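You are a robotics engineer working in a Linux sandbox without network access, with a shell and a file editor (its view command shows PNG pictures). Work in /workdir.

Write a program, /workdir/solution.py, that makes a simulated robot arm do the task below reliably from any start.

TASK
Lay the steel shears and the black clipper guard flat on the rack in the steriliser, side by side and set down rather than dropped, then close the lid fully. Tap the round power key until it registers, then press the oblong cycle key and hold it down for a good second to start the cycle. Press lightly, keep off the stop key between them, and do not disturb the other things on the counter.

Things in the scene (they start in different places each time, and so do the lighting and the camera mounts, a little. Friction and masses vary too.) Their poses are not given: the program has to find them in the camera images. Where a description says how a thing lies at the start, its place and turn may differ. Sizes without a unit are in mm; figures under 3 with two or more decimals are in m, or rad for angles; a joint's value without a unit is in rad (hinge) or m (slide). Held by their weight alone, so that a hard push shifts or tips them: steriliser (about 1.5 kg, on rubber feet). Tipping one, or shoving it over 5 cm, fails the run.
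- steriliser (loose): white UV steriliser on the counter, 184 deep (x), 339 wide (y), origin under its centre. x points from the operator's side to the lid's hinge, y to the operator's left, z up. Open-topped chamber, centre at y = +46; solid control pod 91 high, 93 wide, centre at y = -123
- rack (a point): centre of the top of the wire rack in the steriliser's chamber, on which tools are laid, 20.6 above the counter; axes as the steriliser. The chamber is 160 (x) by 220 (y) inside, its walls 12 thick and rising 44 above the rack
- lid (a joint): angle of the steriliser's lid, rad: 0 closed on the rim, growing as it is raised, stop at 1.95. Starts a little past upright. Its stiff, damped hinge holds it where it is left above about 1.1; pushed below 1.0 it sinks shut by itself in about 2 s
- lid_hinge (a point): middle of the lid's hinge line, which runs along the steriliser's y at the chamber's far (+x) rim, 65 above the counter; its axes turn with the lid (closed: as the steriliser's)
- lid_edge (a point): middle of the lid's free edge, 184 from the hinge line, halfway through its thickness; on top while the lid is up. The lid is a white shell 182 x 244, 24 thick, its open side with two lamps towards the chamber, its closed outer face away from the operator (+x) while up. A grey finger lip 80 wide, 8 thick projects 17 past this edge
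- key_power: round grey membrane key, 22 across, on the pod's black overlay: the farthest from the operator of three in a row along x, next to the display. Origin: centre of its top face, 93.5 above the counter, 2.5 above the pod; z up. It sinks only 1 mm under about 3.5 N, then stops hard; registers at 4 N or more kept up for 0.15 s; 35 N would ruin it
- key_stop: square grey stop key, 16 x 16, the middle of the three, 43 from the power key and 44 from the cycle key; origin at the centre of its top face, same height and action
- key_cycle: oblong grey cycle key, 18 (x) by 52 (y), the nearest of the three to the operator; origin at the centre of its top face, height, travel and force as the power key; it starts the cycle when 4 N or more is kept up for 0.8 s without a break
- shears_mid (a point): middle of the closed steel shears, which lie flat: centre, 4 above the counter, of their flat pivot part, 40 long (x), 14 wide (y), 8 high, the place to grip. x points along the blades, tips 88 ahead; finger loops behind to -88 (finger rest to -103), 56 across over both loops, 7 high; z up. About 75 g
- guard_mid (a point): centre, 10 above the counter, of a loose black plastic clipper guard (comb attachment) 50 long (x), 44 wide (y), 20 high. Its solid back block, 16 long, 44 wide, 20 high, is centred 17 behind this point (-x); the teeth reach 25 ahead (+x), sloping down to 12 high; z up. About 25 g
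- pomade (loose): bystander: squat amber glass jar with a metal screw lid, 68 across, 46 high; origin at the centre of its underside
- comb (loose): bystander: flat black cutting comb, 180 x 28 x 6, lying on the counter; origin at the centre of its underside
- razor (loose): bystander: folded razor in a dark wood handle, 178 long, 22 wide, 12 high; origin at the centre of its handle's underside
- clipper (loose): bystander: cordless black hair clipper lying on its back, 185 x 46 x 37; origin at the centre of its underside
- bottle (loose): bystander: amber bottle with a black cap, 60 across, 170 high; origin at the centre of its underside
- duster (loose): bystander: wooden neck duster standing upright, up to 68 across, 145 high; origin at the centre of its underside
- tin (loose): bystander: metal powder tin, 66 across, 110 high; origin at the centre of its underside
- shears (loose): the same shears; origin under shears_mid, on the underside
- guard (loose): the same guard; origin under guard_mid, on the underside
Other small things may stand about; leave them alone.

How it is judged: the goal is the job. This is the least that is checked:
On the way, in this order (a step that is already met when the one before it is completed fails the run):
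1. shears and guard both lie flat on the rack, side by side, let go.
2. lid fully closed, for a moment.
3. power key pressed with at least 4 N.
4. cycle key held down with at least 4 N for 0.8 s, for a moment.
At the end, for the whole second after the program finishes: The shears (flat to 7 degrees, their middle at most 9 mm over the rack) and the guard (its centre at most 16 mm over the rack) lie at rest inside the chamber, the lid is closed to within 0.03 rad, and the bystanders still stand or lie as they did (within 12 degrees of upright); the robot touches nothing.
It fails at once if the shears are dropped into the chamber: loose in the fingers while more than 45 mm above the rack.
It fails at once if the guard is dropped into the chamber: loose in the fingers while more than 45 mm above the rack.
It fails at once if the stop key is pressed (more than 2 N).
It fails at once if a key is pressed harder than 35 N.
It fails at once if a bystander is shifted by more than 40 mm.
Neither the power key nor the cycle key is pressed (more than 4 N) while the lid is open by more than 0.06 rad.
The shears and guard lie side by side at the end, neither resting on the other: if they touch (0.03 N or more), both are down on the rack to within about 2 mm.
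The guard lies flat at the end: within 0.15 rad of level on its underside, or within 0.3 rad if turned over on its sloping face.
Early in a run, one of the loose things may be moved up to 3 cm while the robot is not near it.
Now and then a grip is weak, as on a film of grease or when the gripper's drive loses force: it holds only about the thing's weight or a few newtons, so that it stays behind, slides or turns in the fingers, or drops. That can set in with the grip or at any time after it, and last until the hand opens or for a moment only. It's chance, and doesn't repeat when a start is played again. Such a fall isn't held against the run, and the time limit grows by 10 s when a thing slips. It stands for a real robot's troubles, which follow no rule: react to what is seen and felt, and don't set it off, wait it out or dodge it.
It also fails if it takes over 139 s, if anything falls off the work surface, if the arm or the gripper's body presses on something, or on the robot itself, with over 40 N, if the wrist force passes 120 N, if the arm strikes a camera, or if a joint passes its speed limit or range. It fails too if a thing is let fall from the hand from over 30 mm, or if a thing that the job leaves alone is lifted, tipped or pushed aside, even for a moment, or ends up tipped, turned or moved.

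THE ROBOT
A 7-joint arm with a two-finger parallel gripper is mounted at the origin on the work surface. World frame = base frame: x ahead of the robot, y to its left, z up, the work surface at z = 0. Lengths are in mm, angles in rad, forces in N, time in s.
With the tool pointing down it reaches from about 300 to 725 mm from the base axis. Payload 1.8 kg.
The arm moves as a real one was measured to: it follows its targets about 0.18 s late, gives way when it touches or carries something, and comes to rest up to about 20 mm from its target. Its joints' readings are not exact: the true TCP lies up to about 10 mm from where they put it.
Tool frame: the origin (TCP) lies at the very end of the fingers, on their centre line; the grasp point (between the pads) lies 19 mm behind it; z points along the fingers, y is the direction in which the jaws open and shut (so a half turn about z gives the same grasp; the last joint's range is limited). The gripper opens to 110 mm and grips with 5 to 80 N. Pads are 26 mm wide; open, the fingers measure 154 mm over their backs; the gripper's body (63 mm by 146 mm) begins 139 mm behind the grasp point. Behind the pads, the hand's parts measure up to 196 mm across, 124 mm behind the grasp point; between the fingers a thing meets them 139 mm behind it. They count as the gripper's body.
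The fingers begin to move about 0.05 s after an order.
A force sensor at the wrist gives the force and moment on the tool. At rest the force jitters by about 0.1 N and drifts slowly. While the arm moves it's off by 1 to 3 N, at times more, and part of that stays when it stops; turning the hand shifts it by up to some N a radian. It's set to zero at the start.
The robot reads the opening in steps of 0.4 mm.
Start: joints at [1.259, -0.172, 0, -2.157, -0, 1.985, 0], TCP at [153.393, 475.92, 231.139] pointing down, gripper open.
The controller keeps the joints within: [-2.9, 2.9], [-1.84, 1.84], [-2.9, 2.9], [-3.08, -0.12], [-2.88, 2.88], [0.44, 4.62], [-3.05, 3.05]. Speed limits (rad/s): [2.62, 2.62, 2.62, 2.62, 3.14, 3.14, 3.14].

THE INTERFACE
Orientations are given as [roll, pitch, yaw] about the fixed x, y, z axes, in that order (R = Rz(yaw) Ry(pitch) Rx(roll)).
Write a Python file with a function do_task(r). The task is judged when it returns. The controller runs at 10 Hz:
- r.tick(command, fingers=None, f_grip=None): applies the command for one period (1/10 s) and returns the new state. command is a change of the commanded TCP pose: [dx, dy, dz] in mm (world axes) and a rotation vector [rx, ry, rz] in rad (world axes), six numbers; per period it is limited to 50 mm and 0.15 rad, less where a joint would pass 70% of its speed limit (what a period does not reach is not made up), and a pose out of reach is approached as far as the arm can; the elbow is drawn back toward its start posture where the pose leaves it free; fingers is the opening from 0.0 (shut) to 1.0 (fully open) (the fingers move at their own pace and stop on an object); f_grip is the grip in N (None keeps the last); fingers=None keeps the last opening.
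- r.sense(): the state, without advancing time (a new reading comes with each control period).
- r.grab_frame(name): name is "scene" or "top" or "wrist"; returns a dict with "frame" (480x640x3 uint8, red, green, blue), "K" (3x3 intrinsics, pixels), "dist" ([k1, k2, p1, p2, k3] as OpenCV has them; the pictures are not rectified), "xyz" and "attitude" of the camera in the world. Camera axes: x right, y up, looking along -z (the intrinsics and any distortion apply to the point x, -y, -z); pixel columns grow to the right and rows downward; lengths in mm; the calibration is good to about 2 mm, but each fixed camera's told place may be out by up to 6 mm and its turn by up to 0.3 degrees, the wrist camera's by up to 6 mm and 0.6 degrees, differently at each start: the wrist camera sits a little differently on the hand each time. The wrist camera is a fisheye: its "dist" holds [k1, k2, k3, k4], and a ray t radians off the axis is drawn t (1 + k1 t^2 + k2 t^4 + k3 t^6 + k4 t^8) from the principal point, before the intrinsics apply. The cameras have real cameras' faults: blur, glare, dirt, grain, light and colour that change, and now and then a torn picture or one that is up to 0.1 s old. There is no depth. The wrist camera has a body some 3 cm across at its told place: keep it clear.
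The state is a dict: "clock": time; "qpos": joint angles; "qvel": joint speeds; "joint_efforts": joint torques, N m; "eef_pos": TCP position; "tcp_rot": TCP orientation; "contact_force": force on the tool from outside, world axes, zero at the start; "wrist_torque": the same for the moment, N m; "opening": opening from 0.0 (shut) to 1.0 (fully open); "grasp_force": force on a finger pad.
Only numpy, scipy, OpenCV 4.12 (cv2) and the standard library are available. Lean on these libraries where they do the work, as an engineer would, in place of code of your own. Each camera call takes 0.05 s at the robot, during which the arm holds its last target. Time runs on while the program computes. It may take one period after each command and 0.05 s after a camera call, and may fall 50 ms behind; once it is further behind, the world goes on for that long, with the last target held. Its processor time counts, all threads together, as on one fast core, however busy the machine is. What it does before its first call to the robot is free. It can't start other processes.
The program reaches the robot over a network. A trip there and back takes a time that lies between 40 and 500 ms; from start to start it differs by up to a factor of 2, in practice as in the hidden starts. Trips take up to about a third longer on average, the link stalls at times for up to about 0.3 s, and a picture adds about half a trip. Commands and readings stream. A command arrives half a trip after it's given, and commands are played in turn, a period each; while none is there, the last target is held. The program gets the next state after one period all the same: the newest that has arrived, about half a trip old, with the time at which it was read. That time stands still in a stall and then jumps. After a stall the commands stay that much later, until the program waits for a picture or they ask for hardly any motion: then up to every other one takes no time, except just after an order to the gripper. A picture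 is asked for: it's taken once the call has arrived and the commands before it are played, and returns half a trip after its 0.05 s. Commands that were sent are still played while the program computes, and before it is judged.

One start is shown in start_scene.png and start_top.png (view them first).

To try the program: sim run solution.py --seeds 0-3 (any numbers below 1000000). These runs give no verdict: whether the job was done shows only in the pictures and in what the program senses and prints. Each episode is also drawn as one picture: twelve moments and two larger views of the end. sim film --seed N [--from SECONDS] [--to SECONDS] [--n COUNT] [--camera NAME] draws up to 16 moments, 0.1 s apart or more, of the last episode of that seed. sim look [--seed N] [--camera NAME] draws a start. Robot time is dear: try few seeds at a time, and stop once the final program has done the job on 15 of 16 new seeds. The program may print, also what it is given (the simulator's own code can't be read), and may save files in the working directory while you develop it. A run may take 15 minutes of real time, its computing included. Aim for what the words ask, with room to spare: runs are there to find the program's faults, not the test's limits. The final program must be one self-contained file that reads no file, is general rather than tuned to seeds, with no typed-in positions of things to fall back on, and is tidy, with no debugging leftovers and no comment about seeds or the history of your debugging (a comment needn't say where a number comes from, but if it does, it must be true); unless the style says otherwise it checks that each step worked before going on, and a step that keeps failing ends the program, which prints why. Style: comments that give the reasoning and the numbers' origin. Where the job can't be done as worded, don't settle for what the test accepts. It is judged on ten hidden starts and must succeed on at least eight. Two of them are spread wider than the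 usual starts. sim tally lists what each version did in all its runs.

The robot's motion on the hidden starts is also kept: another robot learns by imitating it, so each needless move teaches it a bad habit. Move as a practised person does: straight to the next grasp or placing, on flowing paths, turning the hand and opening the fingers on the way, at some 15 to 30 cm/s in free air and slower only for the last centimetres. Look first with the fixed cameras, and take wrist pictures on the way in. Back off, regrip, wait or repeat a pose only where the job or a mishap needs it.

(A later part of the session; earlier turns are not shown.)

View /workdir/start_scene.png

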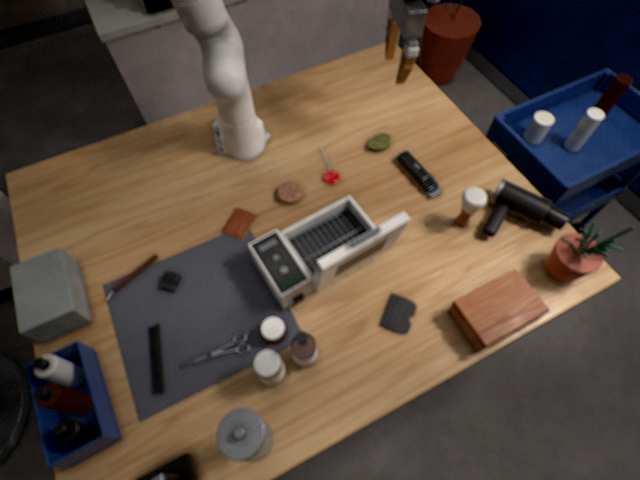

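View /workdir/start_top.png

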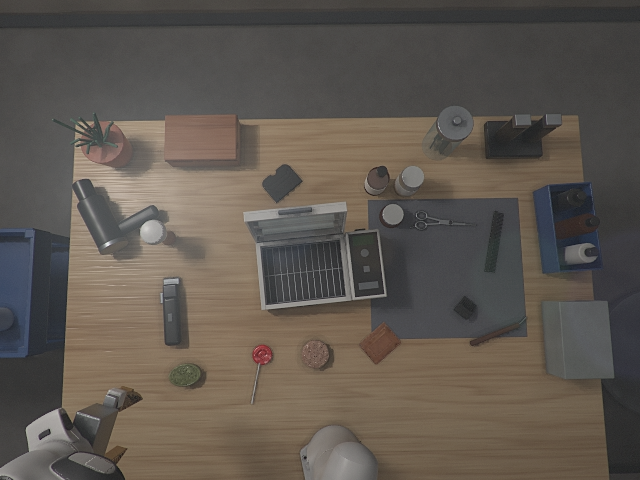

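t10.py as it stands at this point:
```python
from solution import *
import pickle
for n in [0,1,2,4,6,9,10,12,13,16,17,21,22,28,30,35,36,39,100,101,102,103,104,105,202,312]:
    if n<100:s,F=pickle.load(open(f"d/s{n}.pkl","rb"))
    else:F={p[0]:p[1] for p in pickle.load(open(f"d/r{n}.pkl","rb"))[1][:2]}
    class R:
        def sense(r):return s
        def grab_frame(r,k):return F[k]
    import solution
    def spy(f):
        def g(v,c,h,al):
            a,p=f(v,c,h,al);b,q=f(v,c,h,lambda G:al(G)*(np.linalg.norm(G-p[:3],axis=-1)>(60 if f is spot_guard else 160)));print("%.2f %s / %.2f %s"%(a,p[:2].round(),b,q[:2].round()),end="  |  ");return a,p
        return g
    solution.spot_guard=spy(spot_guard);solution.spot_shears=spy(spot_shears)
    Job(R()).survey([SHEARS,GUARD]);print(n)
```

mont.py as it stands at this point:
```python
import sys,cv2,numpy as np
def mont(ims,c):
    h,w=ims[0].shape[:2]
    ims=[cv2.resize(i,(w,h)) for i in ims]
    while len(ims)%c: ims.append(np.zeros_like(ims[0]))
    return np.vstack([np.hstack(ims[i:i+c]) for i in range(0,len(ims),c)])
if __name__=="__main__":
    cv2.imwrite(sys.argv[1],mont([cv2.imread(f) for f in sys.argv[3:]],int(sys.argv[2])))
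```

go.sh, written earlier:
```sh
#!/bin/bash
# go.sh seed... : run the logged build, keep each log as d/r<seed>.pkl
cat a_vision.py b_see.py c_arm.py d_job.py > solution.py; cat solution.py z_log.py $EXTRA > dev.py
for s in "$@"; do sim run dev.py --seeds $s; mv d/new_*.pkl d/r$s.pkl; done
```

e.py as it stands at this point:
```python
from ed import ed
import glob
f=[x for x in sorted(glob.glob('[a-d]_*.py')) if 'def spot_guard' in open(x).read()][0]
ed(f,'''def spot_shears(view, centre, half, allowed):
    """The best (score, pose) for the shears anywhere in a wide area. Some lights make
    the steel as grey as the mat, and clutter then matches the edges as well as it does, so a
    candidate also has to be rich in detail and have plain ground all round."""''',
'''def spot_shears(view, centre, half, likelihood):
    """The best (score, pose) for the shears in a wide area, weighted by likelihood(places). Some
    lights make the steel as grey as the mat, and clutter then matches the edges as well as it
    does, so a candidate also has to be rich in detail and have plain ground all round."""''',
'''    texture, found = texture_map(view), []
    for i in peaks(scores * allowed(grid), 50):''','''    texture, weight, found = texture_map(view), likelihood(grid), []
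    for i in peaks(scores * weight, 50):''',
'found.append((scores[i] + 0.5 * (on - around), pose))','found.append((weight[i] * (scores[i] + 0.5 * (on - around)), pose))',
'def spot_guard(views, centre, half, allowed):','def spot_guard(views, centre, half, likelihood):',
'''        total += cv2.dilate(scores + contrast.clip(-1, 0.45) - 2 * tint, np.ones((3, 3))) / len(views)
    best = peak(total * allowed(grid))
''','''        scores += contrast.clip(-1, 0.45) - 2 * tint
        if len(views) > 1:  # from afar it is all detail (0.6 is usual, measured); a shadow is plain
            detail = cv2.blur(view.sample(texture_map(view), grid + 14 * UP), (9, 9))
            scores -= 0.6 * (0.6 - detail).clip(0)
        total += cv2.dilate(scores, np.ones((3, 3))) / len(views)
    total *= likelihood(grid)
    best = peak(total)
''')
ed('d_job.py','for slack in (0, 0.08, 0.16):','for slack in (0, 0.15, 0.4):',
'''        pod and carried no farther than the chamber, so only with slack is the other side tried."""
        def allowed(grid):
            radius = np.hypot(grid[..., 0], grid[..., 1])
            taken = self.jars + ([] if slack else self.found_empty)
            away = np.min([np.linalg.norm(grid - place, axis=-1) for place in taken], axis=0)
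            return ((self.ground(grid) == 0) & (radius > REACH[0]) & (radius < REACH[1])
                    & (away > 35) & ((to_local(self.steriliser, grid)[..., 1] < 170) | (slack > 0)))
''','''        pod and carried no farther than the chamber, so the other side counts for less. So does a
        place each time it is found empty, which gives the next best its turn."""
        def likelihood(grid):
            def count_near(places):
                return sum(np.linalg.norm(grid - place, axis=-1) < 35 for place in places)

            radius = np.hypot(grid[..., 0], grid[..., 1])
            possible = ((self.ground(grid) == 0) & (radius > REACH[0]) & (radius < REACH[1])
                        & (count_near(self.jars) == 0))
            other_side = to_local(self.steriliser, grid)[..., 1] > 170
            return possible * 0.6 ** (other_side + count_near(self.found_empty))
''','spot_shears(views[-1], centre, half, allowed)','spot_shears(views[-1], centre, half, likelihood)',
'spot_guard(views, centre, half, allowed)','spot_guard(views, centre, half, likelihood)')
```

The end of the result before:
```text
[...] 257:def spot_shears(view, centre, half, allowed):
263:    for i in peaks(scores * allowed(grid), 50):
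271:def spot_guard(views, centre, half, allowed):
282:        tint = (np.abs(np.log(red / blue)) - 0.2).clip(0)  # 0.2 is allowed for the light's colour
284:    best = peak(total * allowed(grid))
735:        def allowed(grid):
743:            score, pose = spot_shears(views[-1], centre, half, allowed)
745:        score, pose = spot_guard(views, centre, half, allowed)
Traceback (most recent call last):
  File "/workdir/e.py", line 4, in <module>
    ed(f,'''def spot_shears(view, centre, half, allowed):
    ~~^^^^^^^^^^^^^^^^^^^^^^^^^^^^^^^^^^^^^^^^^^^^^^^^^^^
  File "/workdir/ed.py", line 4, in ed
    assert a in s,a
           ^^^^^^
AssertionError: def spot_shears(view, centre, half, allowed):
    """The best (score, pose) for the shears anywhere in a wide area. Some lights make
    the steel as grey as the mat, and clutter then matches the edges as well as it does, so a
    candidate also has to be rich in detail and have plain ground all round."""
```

```bash
cd /workdir && cat go.sh; sed -i '/^cat a_vision/d' go.sh; sed -i "s/^ed(f,/ed('solution.py',/; s/^ed('d_job.py'/ed('solution.py'/" e.py; python3 e.py; cat go.sh; python3 t10.py; grep -n "allowed" solution.py; awk 'length>104' solution.py
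```

```text
#!/bin/bash
# go.sh seed... : run the logged build, keep each log as d/r<seed>.pkl
cat a_vision.py b_see.py c_arm.py d_job.py > solution.py; cat solution.py z_log.py $EXTRA > dev.py
for s in "$@"; do sim run dev.py --seeds $s; mv d/new_*.pkl d/r$s.pkl; done
#!/bin/bash
# go.sh seed... : run the logged build, keep each log as d/r<seed>.pkl
for s in "$@"; do sim run dev.py --seeds $s; mv d/new_*.pkl d/r$s.pkl; done
1.12 [ 538. -342.] / 0.62 [215. 208.]  |  1.04 [ 514. -486.] / 0.53 [ 673. -294.]  |  0
1.03 [ 572. -292.] / 0.58 [188. 218.]  |  1.22 [ 493. -144.] / 0.58 [ 574. -198.]  |  1
0.99 [ 592. -398.] / 0.57 [215. 208.]  |  1.10 [ 520. -297.] / 0.70 [ 700. -252.]  |  2
0.92 [ 485. -352.] / 0.57 [210. 208.]  |  1.26 [ 643. -267.] / 0.64 [ 694. -354.]  |  4
1.04 [ 422. -380.] / 0.55 [642. -32.]  |  1.36 [ 418. -264.] / 0.51 [ 670. -192.]  |  6
0.85 [ 465. -318.] / 0.47 [215. 208.]  |  1.24 [ 346. -351.] / 0.56 [ 697. -318.]  |  9
1.03 [ 305. -300.] / 0.53 [605. 115.]  |  1.34 [ 592. -381.] / 0.56 [ 673. -135.]  |  10
1.07 [ 645. -305.] / 0.54 [192. 212.]  |  1.37 [ 496. -129.] / 0.64 [ 676. -153.]  |  12
0.87 [ 560. -145.] / 0.50 [398.  98.]  |  1.28 [ 502. -381.] / 0.72 [736. 147.]  |  13
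0.87 [ 548. -385.] / 0.56 [188. 205.]  |  1.09 [ 457. -129.] / 0.50 [ 523. -462.]  |  16
0.85 [ 482. -382.] / 0.57 [ 470. -190.]  |  1.01 [ 346. -321.] / 0.84 [ 577. -132.]  |  17
0.83 [ 582. -200.] / 0.59 [200. 215.]  |  1.33 [ 451. -513.] / 0.66 [ 688. -195.]  |  21
1.15 [ 578. -285.] / 0.53 [192. 208.]  |  1.23 [ 445. -150.] / 0.50 [ 658. -330.]  |  22
1.01 [ 455. -120.] / 0.60 [190. 212.]  |  1.27 [ 574. -279.] / 0.56 [ 388. -609.]  |  28
1.04 [ 530. -288.] / 0.59 [ 505. -128.]  |  1.23 [ 622. -285.] / 0.51 [ 655. -366.]  |  30
0.98 [ 518. -410.] / 0.55 [ 558. -125.]  |  1.32 [ 373. -333.] / 0.78 [ 673. -333.]  |  35
0.77 [ 512. -348.] / 0.53 [188. 215.]  |  1.19 [ 352. -267.] / 0.60 [ 628. -276.]  |  36
1.07 [ 495. -322.] / 0.60 [210. 205.]  |  0.98 [ 511. -216.] / 0.60 [ 628. -234.]  |  39
1.06 [ 545. -365.] / 0.55 [192. 200.]  |  1.17 [ 427. -255.] / 0.56 [ 625. -333.]  |  100
1.09 [ 572. -362.] / 0.58 [195. 208.]  |  1.33 [ 481. -120.] / 0.70 [ 667. -258.]  |  101
0.99 [ 508. -405.] / 0.58 [585. -95.]  |  0.93 [ 547. -249.] / 0.38 [ 496. -348.]  |  102
1.06 [ 432. -302.] / 0.61 [ 550. -172.]  |  1.09 [ 529. -327.] / 0.60 [ 637. -285.]  |  103
1.04 [ 345. -248.] / 0.59 [205. 208.]  |  1.36 [ 625. -294.] / 0.56 [ 421. -243.]  |  104
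0.74 [ 445. -148.] / 0.58 [200. 218.]  |  0.74 [ 478. -492.] / 0.61 [ 391. -603.]  |  0.74 [ 445. -148.] / 0.58 [200. 218.]  |  0.74 [ 478. -492.] / 0.61 [ 391. -603.]  |  105
0.78 [ 598. -390.] / 0.50 [648. 155.]  |  0.90 [ 343. -318.] / 0.51 [ 676. -351.]  |  202
1.05 [ 575. -420.] / 0.55 [200. 215.]  |  0.53 [ 490. -177.] / 0.50 [ 676. -138.]  |  1.05 [ 575. -420.] / 0.55 [200. 215.]  |  0.53 [ 490. -177.] / 0.50 [ 676. -138.]  |  1.05 [ 575. -420.] / 0.55 [200. 215.]  |  0.53 [ 490. -177.] / 0.50 [ 676. -138.]  |  312
282:        tint = (np.abs(np.log(red / blue)) - 0.2).clip(0)  # 0.2 is allowed for the light's colour
```

```bash
cd /workdir && sed -i '2a cat solution.py z_log.py $EXTRA > dev.py' go.sh; cat fin.py; sim run solution.py --seeds 202; python3 fin.py 312-312
```

View /workdir/m.jpg

```text
import sys,re,subprocess,cv2,numpy as np
from mont import mont
sh=lambda c:subprocess.run(c,shell=True,capture_output=True,text=True).stdout
o=sh(f"sim run solution.py --seeds {sys.argv[1]}");print("\n".join(l for l in o.split("\n") if "drawn" not in l and "printed" not in l));O=[]
for n,t in re.findall(r"seed (\d+): \w+ \(([\d.]+) s",o):
    t=float(t)-min(13.3,12.2+(float(t)-40)*.22)
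    a=cv2.imread(sh(f"sim film --seed {n} --from {t-.1:.2f} --to {t:.2f} --n 1 --camera wrist").split()[-1])[:,:600]
    b=cv2.imread(sh(f"sim film --seed {n} --from 0 --to 0.1 --n 1 --camera top").split()[-1])[:,:600]
    e=cv2.imread(re.search(rf"seed {n} drawn, picture: (\S+)",o)[1])[-450:,600:]
    d=np.dstack([cv2.cvtColor(x,cv2.COLOR_BGR2GRAY) for x in (e,e,b)])[90:400,90:550]
    O+=[cv2.putText(cv2.resize(a[140:330,170:440],(480,335),interpolation=2),n,(5,20),0,.7,(0,0,255),2),d]
cv2.imwrite("m.jpg",mont(O,4))
seed 202: ran (42.59 s, 0.92 s of it while the program computed)
  peaks (forces smoothed over 0.04 s; joint_speed as a share of its limit): {'wrist_N': 11.73, 'joint_speed': 0.47}
  printed:
    Tools laid on the rack, lid shut, power and cycle keys pressed.
seed 202 drawn, picture: /workdir/pics/film_70_202.png
1 run
seed 312: ran (43.34 s, 2.5 s of it while the program computed)
  peaks (forces smoothed over 0.04 s; joint_speed as a share of its limit): {'wrist_N': 13.28, 'joint_speed': 0.46}
    Tools laid on the rack, lid shut, power and cycle keys pressed.
1 run
```

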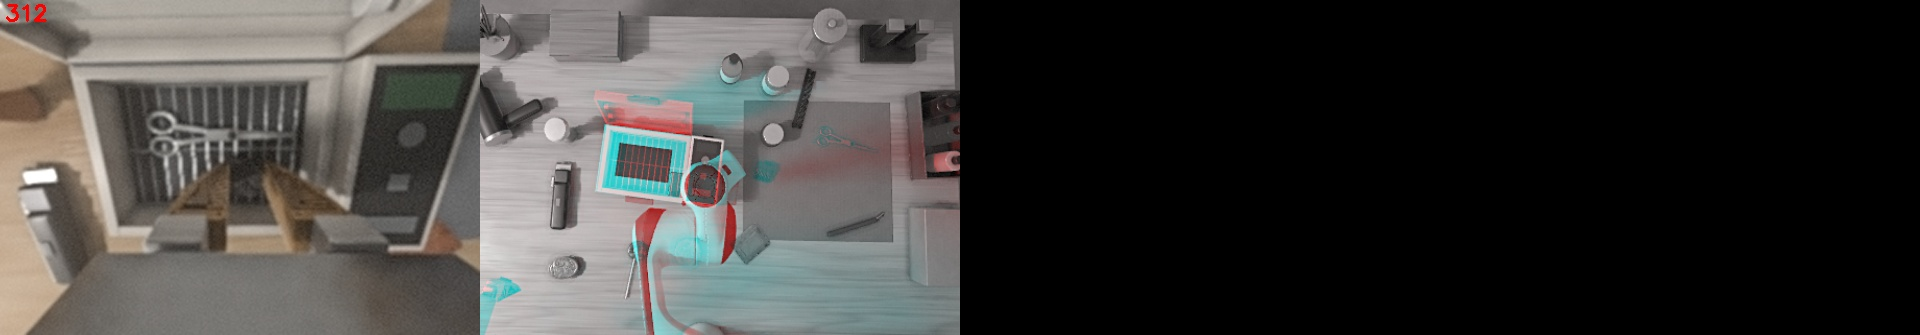

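```bash
cd /workdir && python3 fin.py 400-407
```

View /workdir/m.jpg

```text
seed 400: ran (41.53 s, 1.34 s of it while the program computed)
  peaks (forces smoothed over 0.04 s; joint_speed as a share of its limit): {'wrist_N': 13.44, 'joint_speed': 0.45}
    Tools laid on the rack, lid shut, power and cycle keys pressed.
seed 401: ran (44.59 s, 1.08 s of it while the program computed)
  peaks (forces smoothed over 0.04 s; joint_speed as a share of its limit): {'wrist_N': 13.87, 'joint_speed': 0.46}
    Tools laid on the rack, lid shut, power and cycle keys pressed.
seed 402: ran (43.22 s, 1.18 s of it while the program computed)
  peaks (forces smoothed over 0.04 s; joint_speed as a share of its limit): {'wrist_N': 13.38, 'joint_speed': 0.43}
    Tools laid on the rack, lid shut, power and cycle keys pressed.
seed 403: ran (45.13 s, 1.62 s of it while the program computed)
  peaks (forces smoothed over 0.04 s; joint_speed as a share of its limit): {'wrist_N': 12.55, 'joint_speed': 0.48}
    The guard slipped; looking where to.
    Tools laid on the rack, lid shut, power and cycle keys pressed.
seed 404: ran (46.58 s, 0.97 s of it while the program computed)
  peaks (forces smoothed over 0.04 s; joint_speed as a share of its limit): {'wrist_N': 13.69, 'joint_speed': 0.46}
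    Tools laid on the rack, lid shut, power and cycle keys pressed.
seed 405: ran (44.02 s, 2.05 s of it while the program computed)
  peaks (forces smoothed over 0.04 s; joint_speed as a share of its limit): {'wrist_N': 14.59, 'joint_speed': 0.46}
    Tools laid on the rack, lid shut, power and cycle keys pressed.
seed 406: ran (41.26 s, 1.14 s of it while the program computed)
  peaks (forces smoothed over 0.04 s; joint_speed as a share of its limit): {'wrist_N': 13.8, 'joint_speed': 0.45}
    Tools laid on the rack, lid shut, power and cycle keys pressed.
seed 407: ran (41.63 s, 1.2 s of it while the program computed)
  peaks (forces smoothed over 0.04 s; joint_speed as a share of its limit): {'wrist_N': 13.19, 'joint_speed': 0.42}
    Tools laid on the rack, lid shut, power and cycle keys pressed.
8 run
```

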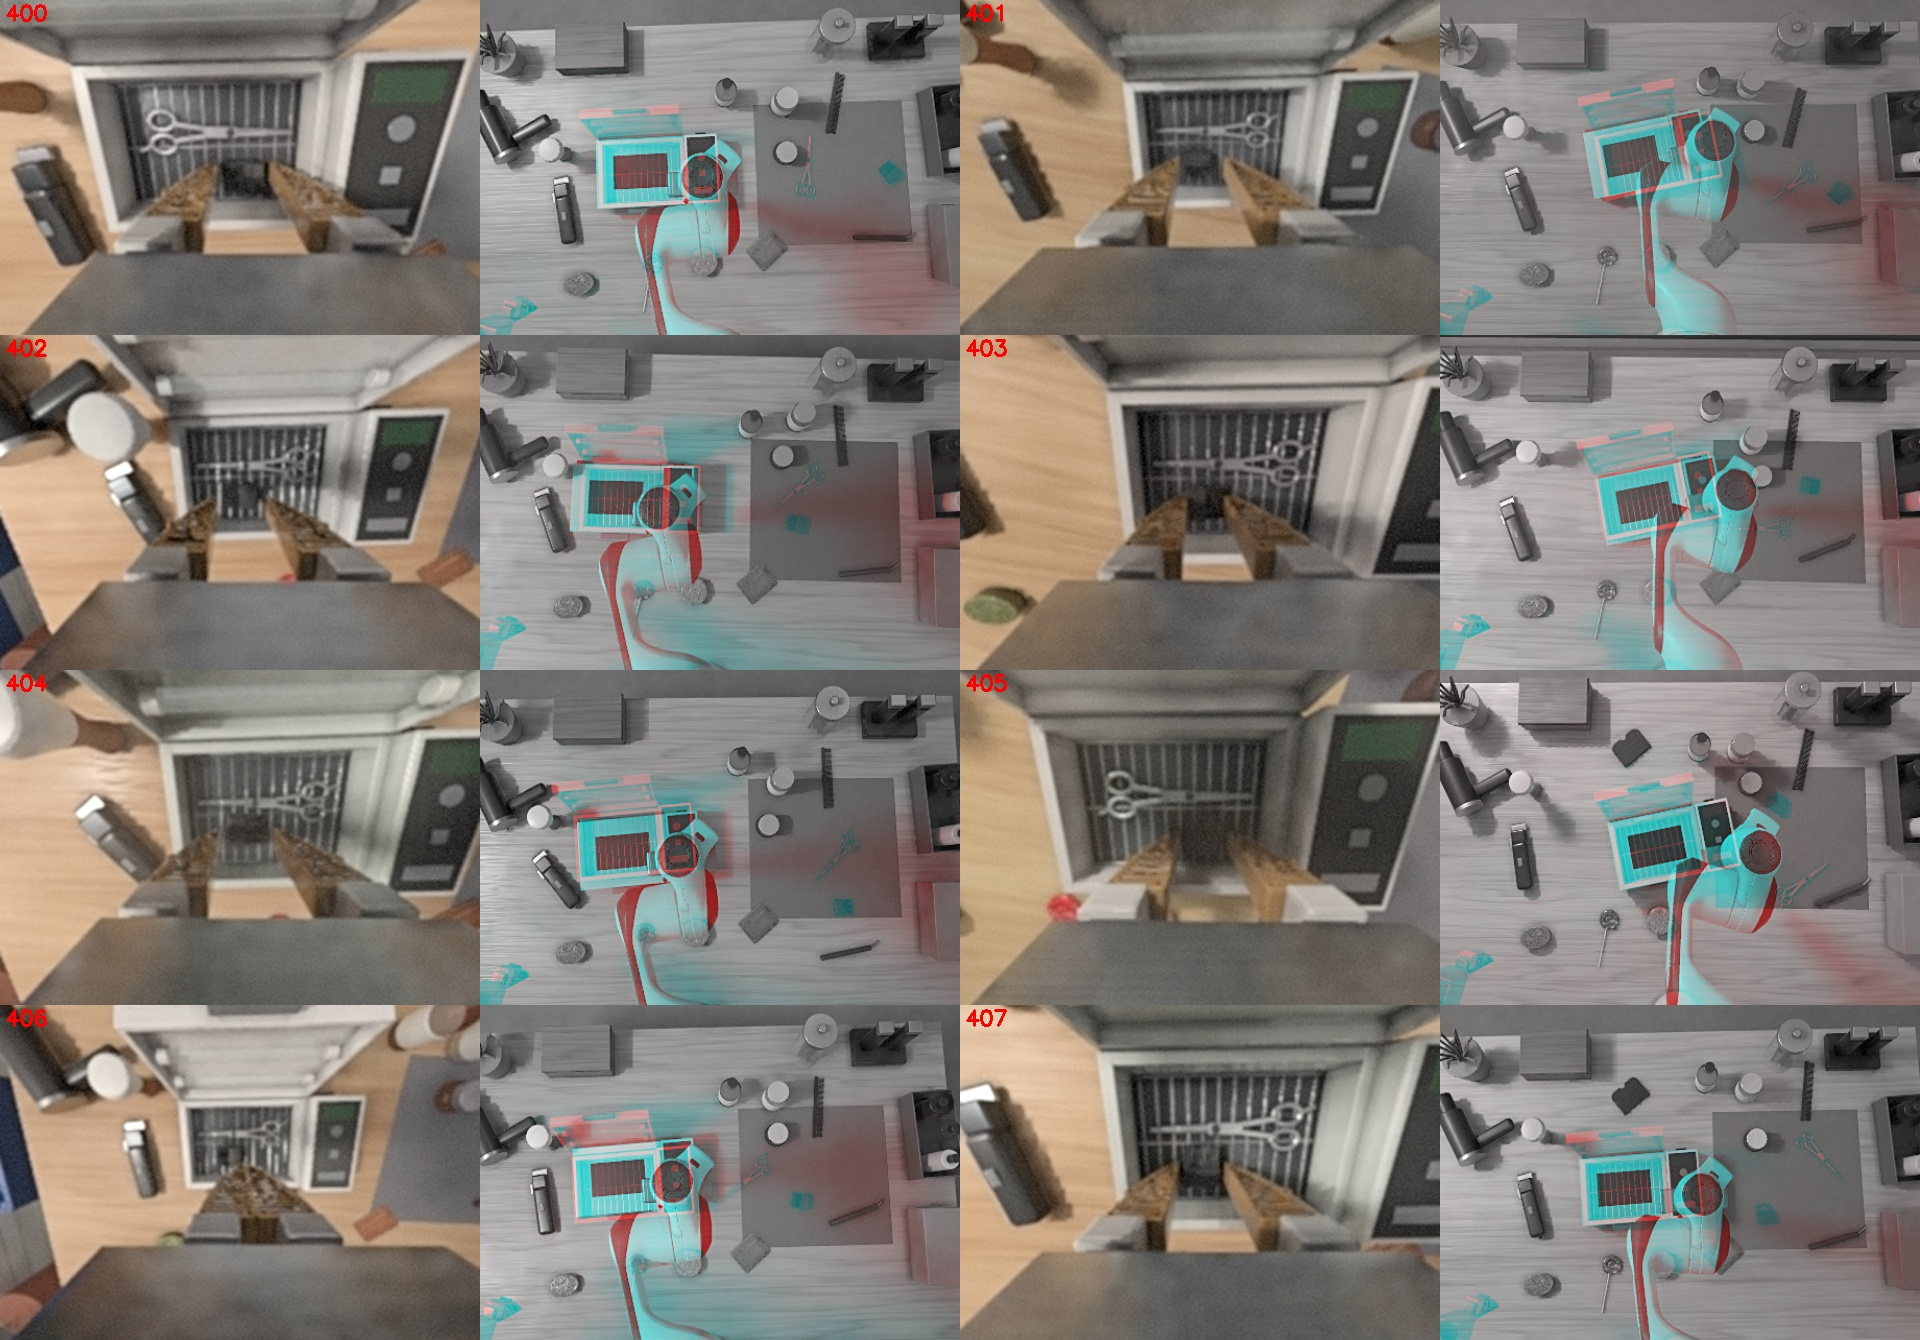

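```bash
cd /workdir && python3 fin.py 408-415; cp $(sim film --seed 403 --from 19 --to 34 --n 16 --camera wrist | awk '{print $NF}' | tail -1) m3.png
```

View /workdir/m.jpg

View /workdir/m3.png

```text
seed 408: ran (41.67 s, 1.28 s of it while the program computed)
  peaks (forces smoothed over 0.04 s; joint_speed as a share of its limit): {'wrist_N': 13.32, 'joint_speed': 0.47}
    Tools laid on the rack, lid shut, power and cycle keys pressed.
seed 409: ran (43.28 s, 1.16 s of it while the program computed)
  peaks (forces smoothed over 0.04 s; joint_speed as a share of its limit): {'wrist_N': 14.4, 'joint_speed': 0.47}
    Tools laid on the rack, lid shut, power and cycle keys pressed.
seed 410: ran (44.31 s, 1.31 s of it while the program computed)
  peaks (forces smoothed over 0.04 s; joint_speed as a share of its limit): {'wrist_N': 13.4, 'joint_speed': 0.46}
    Tools laid on the rack, lid shut, power and cycle keys pressed.
seed 411: ran (41.78 s, 1.14 s of it while the program computed)
  peaks (forces smoothed over 0.04 s; joint_speed as a share of its limit): {'wrist_N': 14.32, 'joint_speed': 0.48}
    Tools laid on the rack, lid shut, power and cycle keys pressed.
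seed 412: ran (40.87 s, 1.38 s of it while the program computed)
  peaks (forces smoothed over 0.04 s; joint_speed as a share of its limit): {'wrist_N': 12.92, 'joint_speed': 0.46}
    Tools laid on the rack, lid shut, power and cycle keys pressed.
seed 413: ran (43.28 s, 1.31 s of it while the program computed)
  peaks (forces smoothed over 0.04 s; joint_speed as a share of its limit): {'wrist_N': 13.17, 'joint_speed': 0.46}
    Tools laid on the rack, lid shut, power and cycle keys pressed.
seed 414: ran (41.93 s, 1.22 s of it while the program computed)
  peaks (forces smoothed over 0.04 s; joint_speed as a share of its limit): {'wrist_N': 13.15, 'joint_speed': 0.48}
    Tools laid on the rack, lid shut, power and cycle keys pressed.
seed 415: ran (42.58 s, 1.12 s of it while the program computed)
  peaks (forces smoothed over 0.04 s; joint_speed as a share of its limit): {'wrist_N': 13.73, 'joint_speed': 0.46}
    Tools laid on the rack, lid shut, power and cycle keys pressed.
8 run
```

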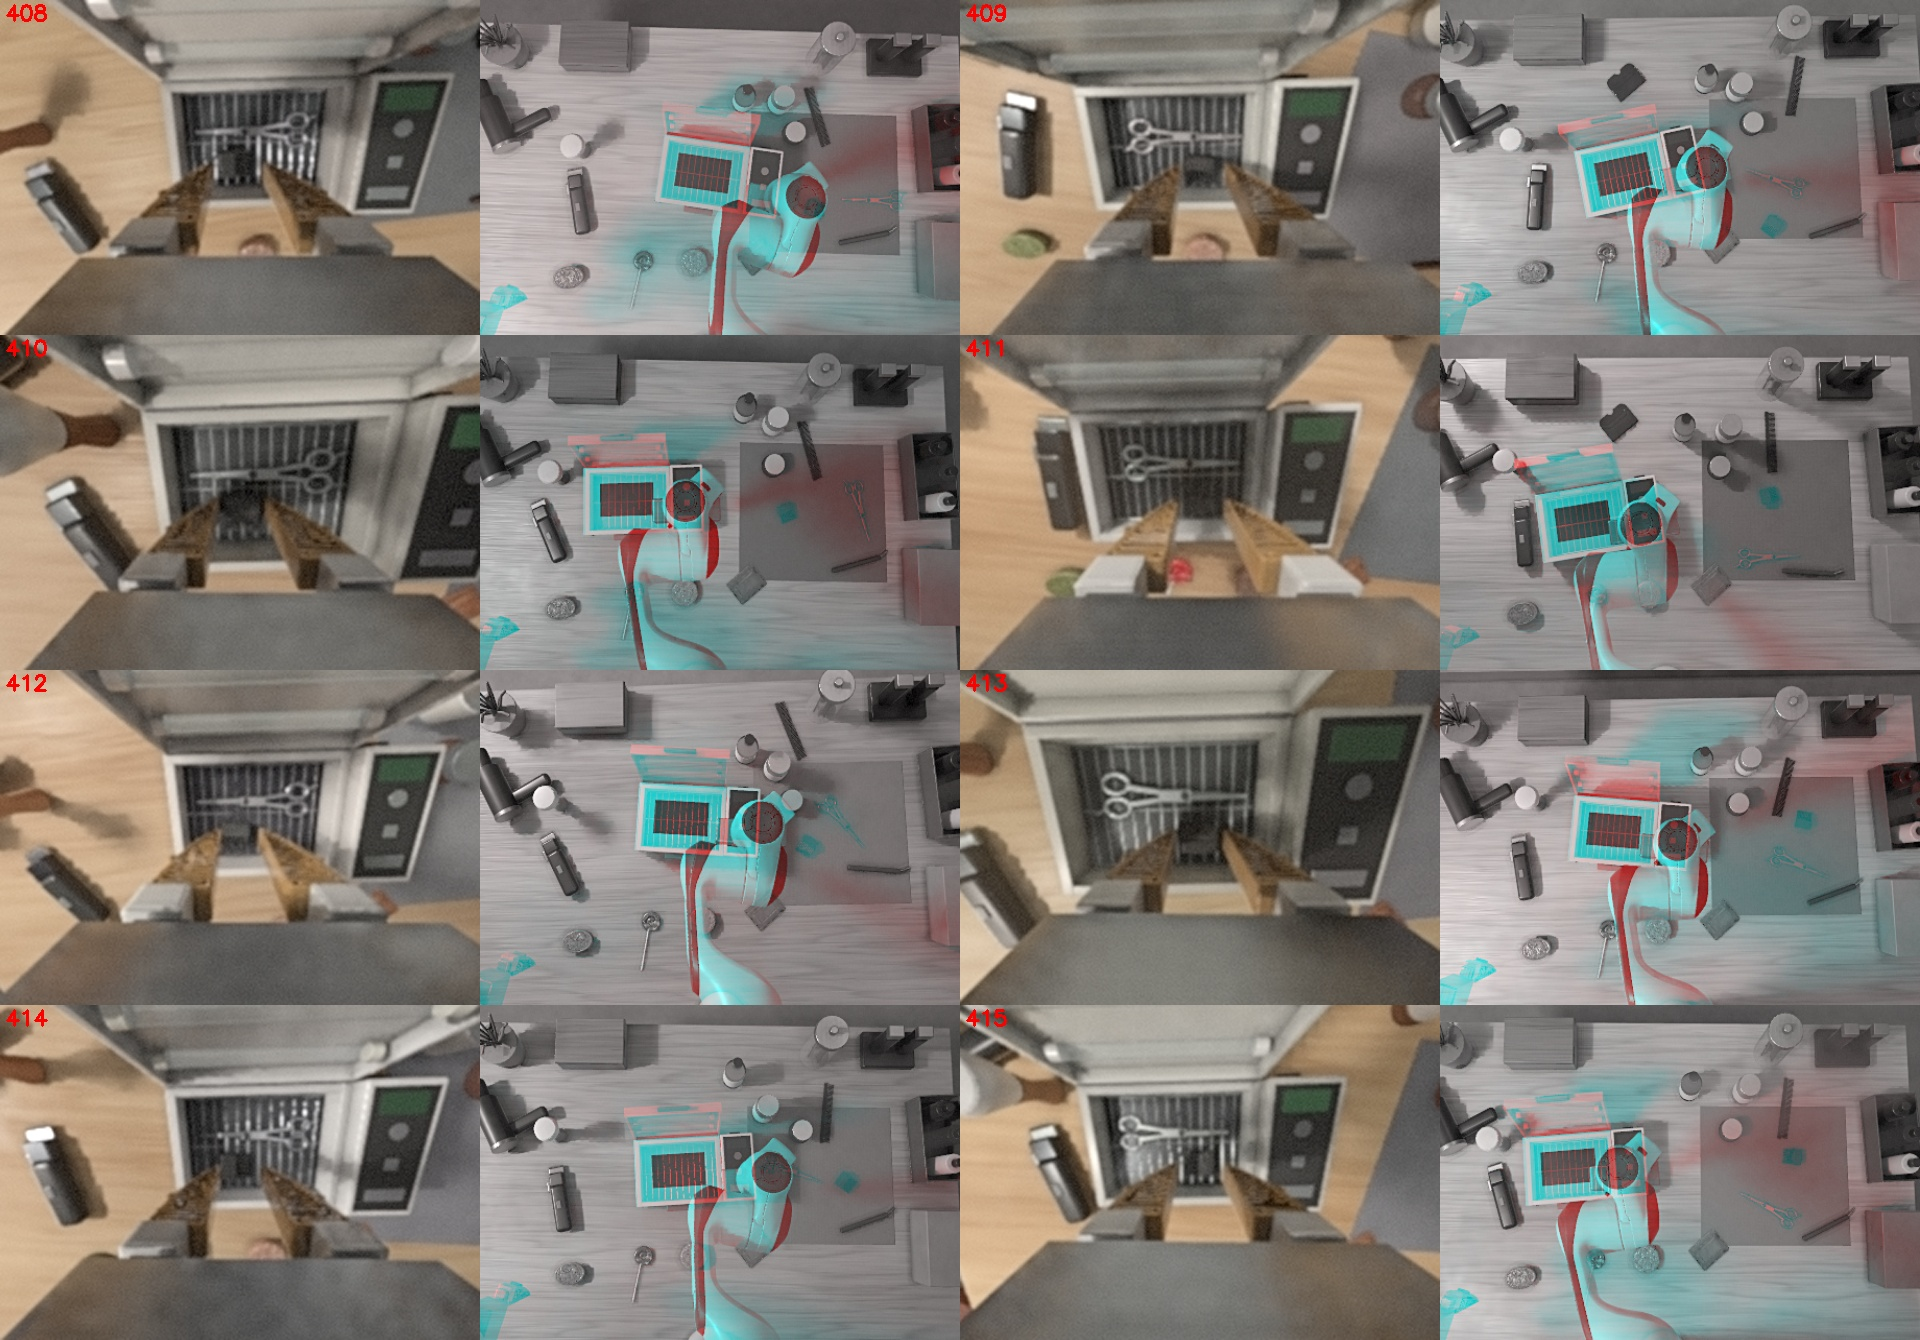

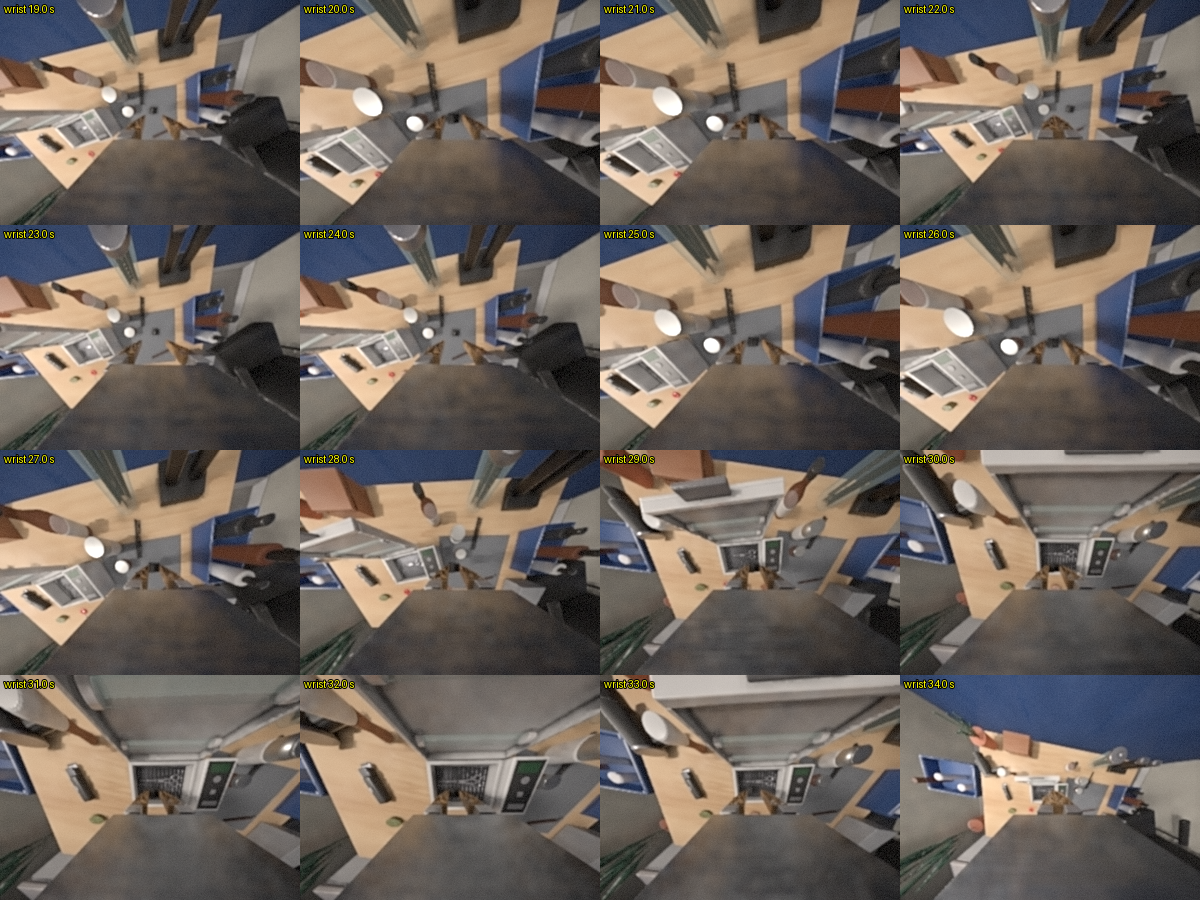

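```bash
cd /workdir && cat > e.py <<'E'
import subprocess,cv2,numpy as np
from mont import mont
sh=lambda c:subprocess.run(c,shell=True,capture_output=True,text=True).stdout
O=[]
for n in (401,402,404,406,415):
    g=[cv2.imread(sh(f"sim film --seed {n} --from {t} --to {t+.1} --n 1 --camera top").split()[-1],0)[160:340,150:400] for t in (0,9,40)]
    O+=[cv2.putText(cv2.resize(np.dstack([g[i+1],g[i+1],g[i]]),None,fx=1.8,fy=1.8),f"{n} "+("0-9s","9-40s")[i],(5,20),0,.7,(0,255,255),2) for i in (0,1)]
cv2.imwrite("m.jpg",mont(O,4))
E
python3 e.py; sim tally | tail -12; grep -n -i -E "seed|open\(|pickle|debug" solution.py
```

View /workdir/m.jpg

```text
version 11, dev.py: 1 runs, on seeds 6; peak wrist force 13 N, highest fall 1 mm, largest shift of a thing to be left alone 194 mm
version 12, dev.py: 1 runs, on seeds 39; peak wrist force 14 N, highest fall 98 mm, largest shift of a thing to be left alone 4 mm
version 13, dev.py: 1 runs, on seeds 21; peak wrist force 16 N, highest fall 91 mm, largest shift of a thing to be left alone 0 mm
version 14, dev.py: 6 runs, on seeds 100-105; peak wrist force 18 N, highest fall 0 mm, largest shift of a thing to be left alone 1 mm
version 15, dev.py: 1 runs, on seeds 21; peak wrist force 12 N, highest fall 39 mm, largest shift of a thing to be left alone 0 mm
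version 16, dev.py: 1 runs, on seeds 39; peak wrist force 13 N, highest fall 74 mm, largest shift of a thing to be left alone 0 mm
version 17, dev.py: 1 runs, on seeds 13; peak wrist force 14 N, highest fall 2 mm, largest shift of a thing to be left alone 0 mm
version 18, solution.py: 8 runs, on seeds 200-207; peak wrist force 14 N, highest fall 0 mm, largest shift of a thing to be left alone 0 mm
version 19, dev.py: 1 runs, on seeds 202; peak wrist force 13 N, highest fall 0 mm, largest shift of a thing to be left alone 204 mm
version 20, solution.py: 16 runs, on seeds 300-315; peak wrist force 18 N, highest fall 0 mm, largest shift of a thing to be left alone 0 mm
version 21, dev.py: 1 runs, on seeds 312; peak wrist force 11 N, highest fall 0 mm, largest shift of a thing to be left alone 0 mm
version 22, solution.py as it stands: 18 runs, on seeds 202,312,400-415; peak wrist force 15 N, highest fall 0 mm, largest shift of a thing to be left alone 0 mm
```

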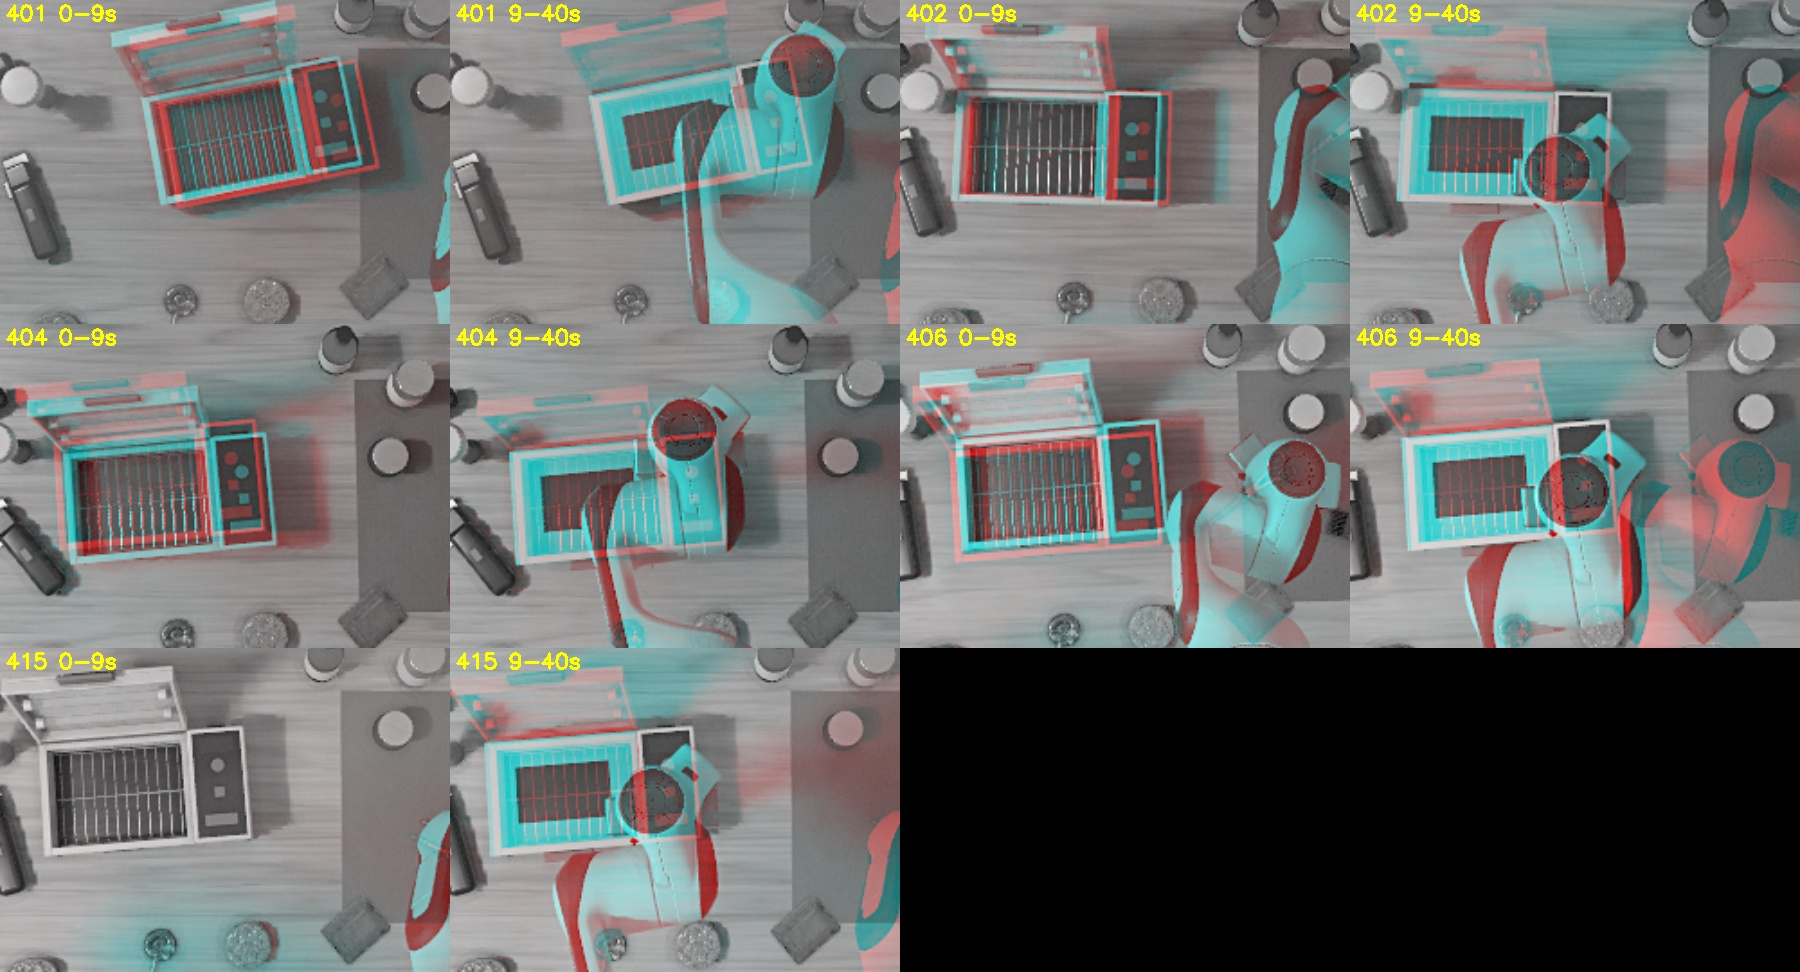

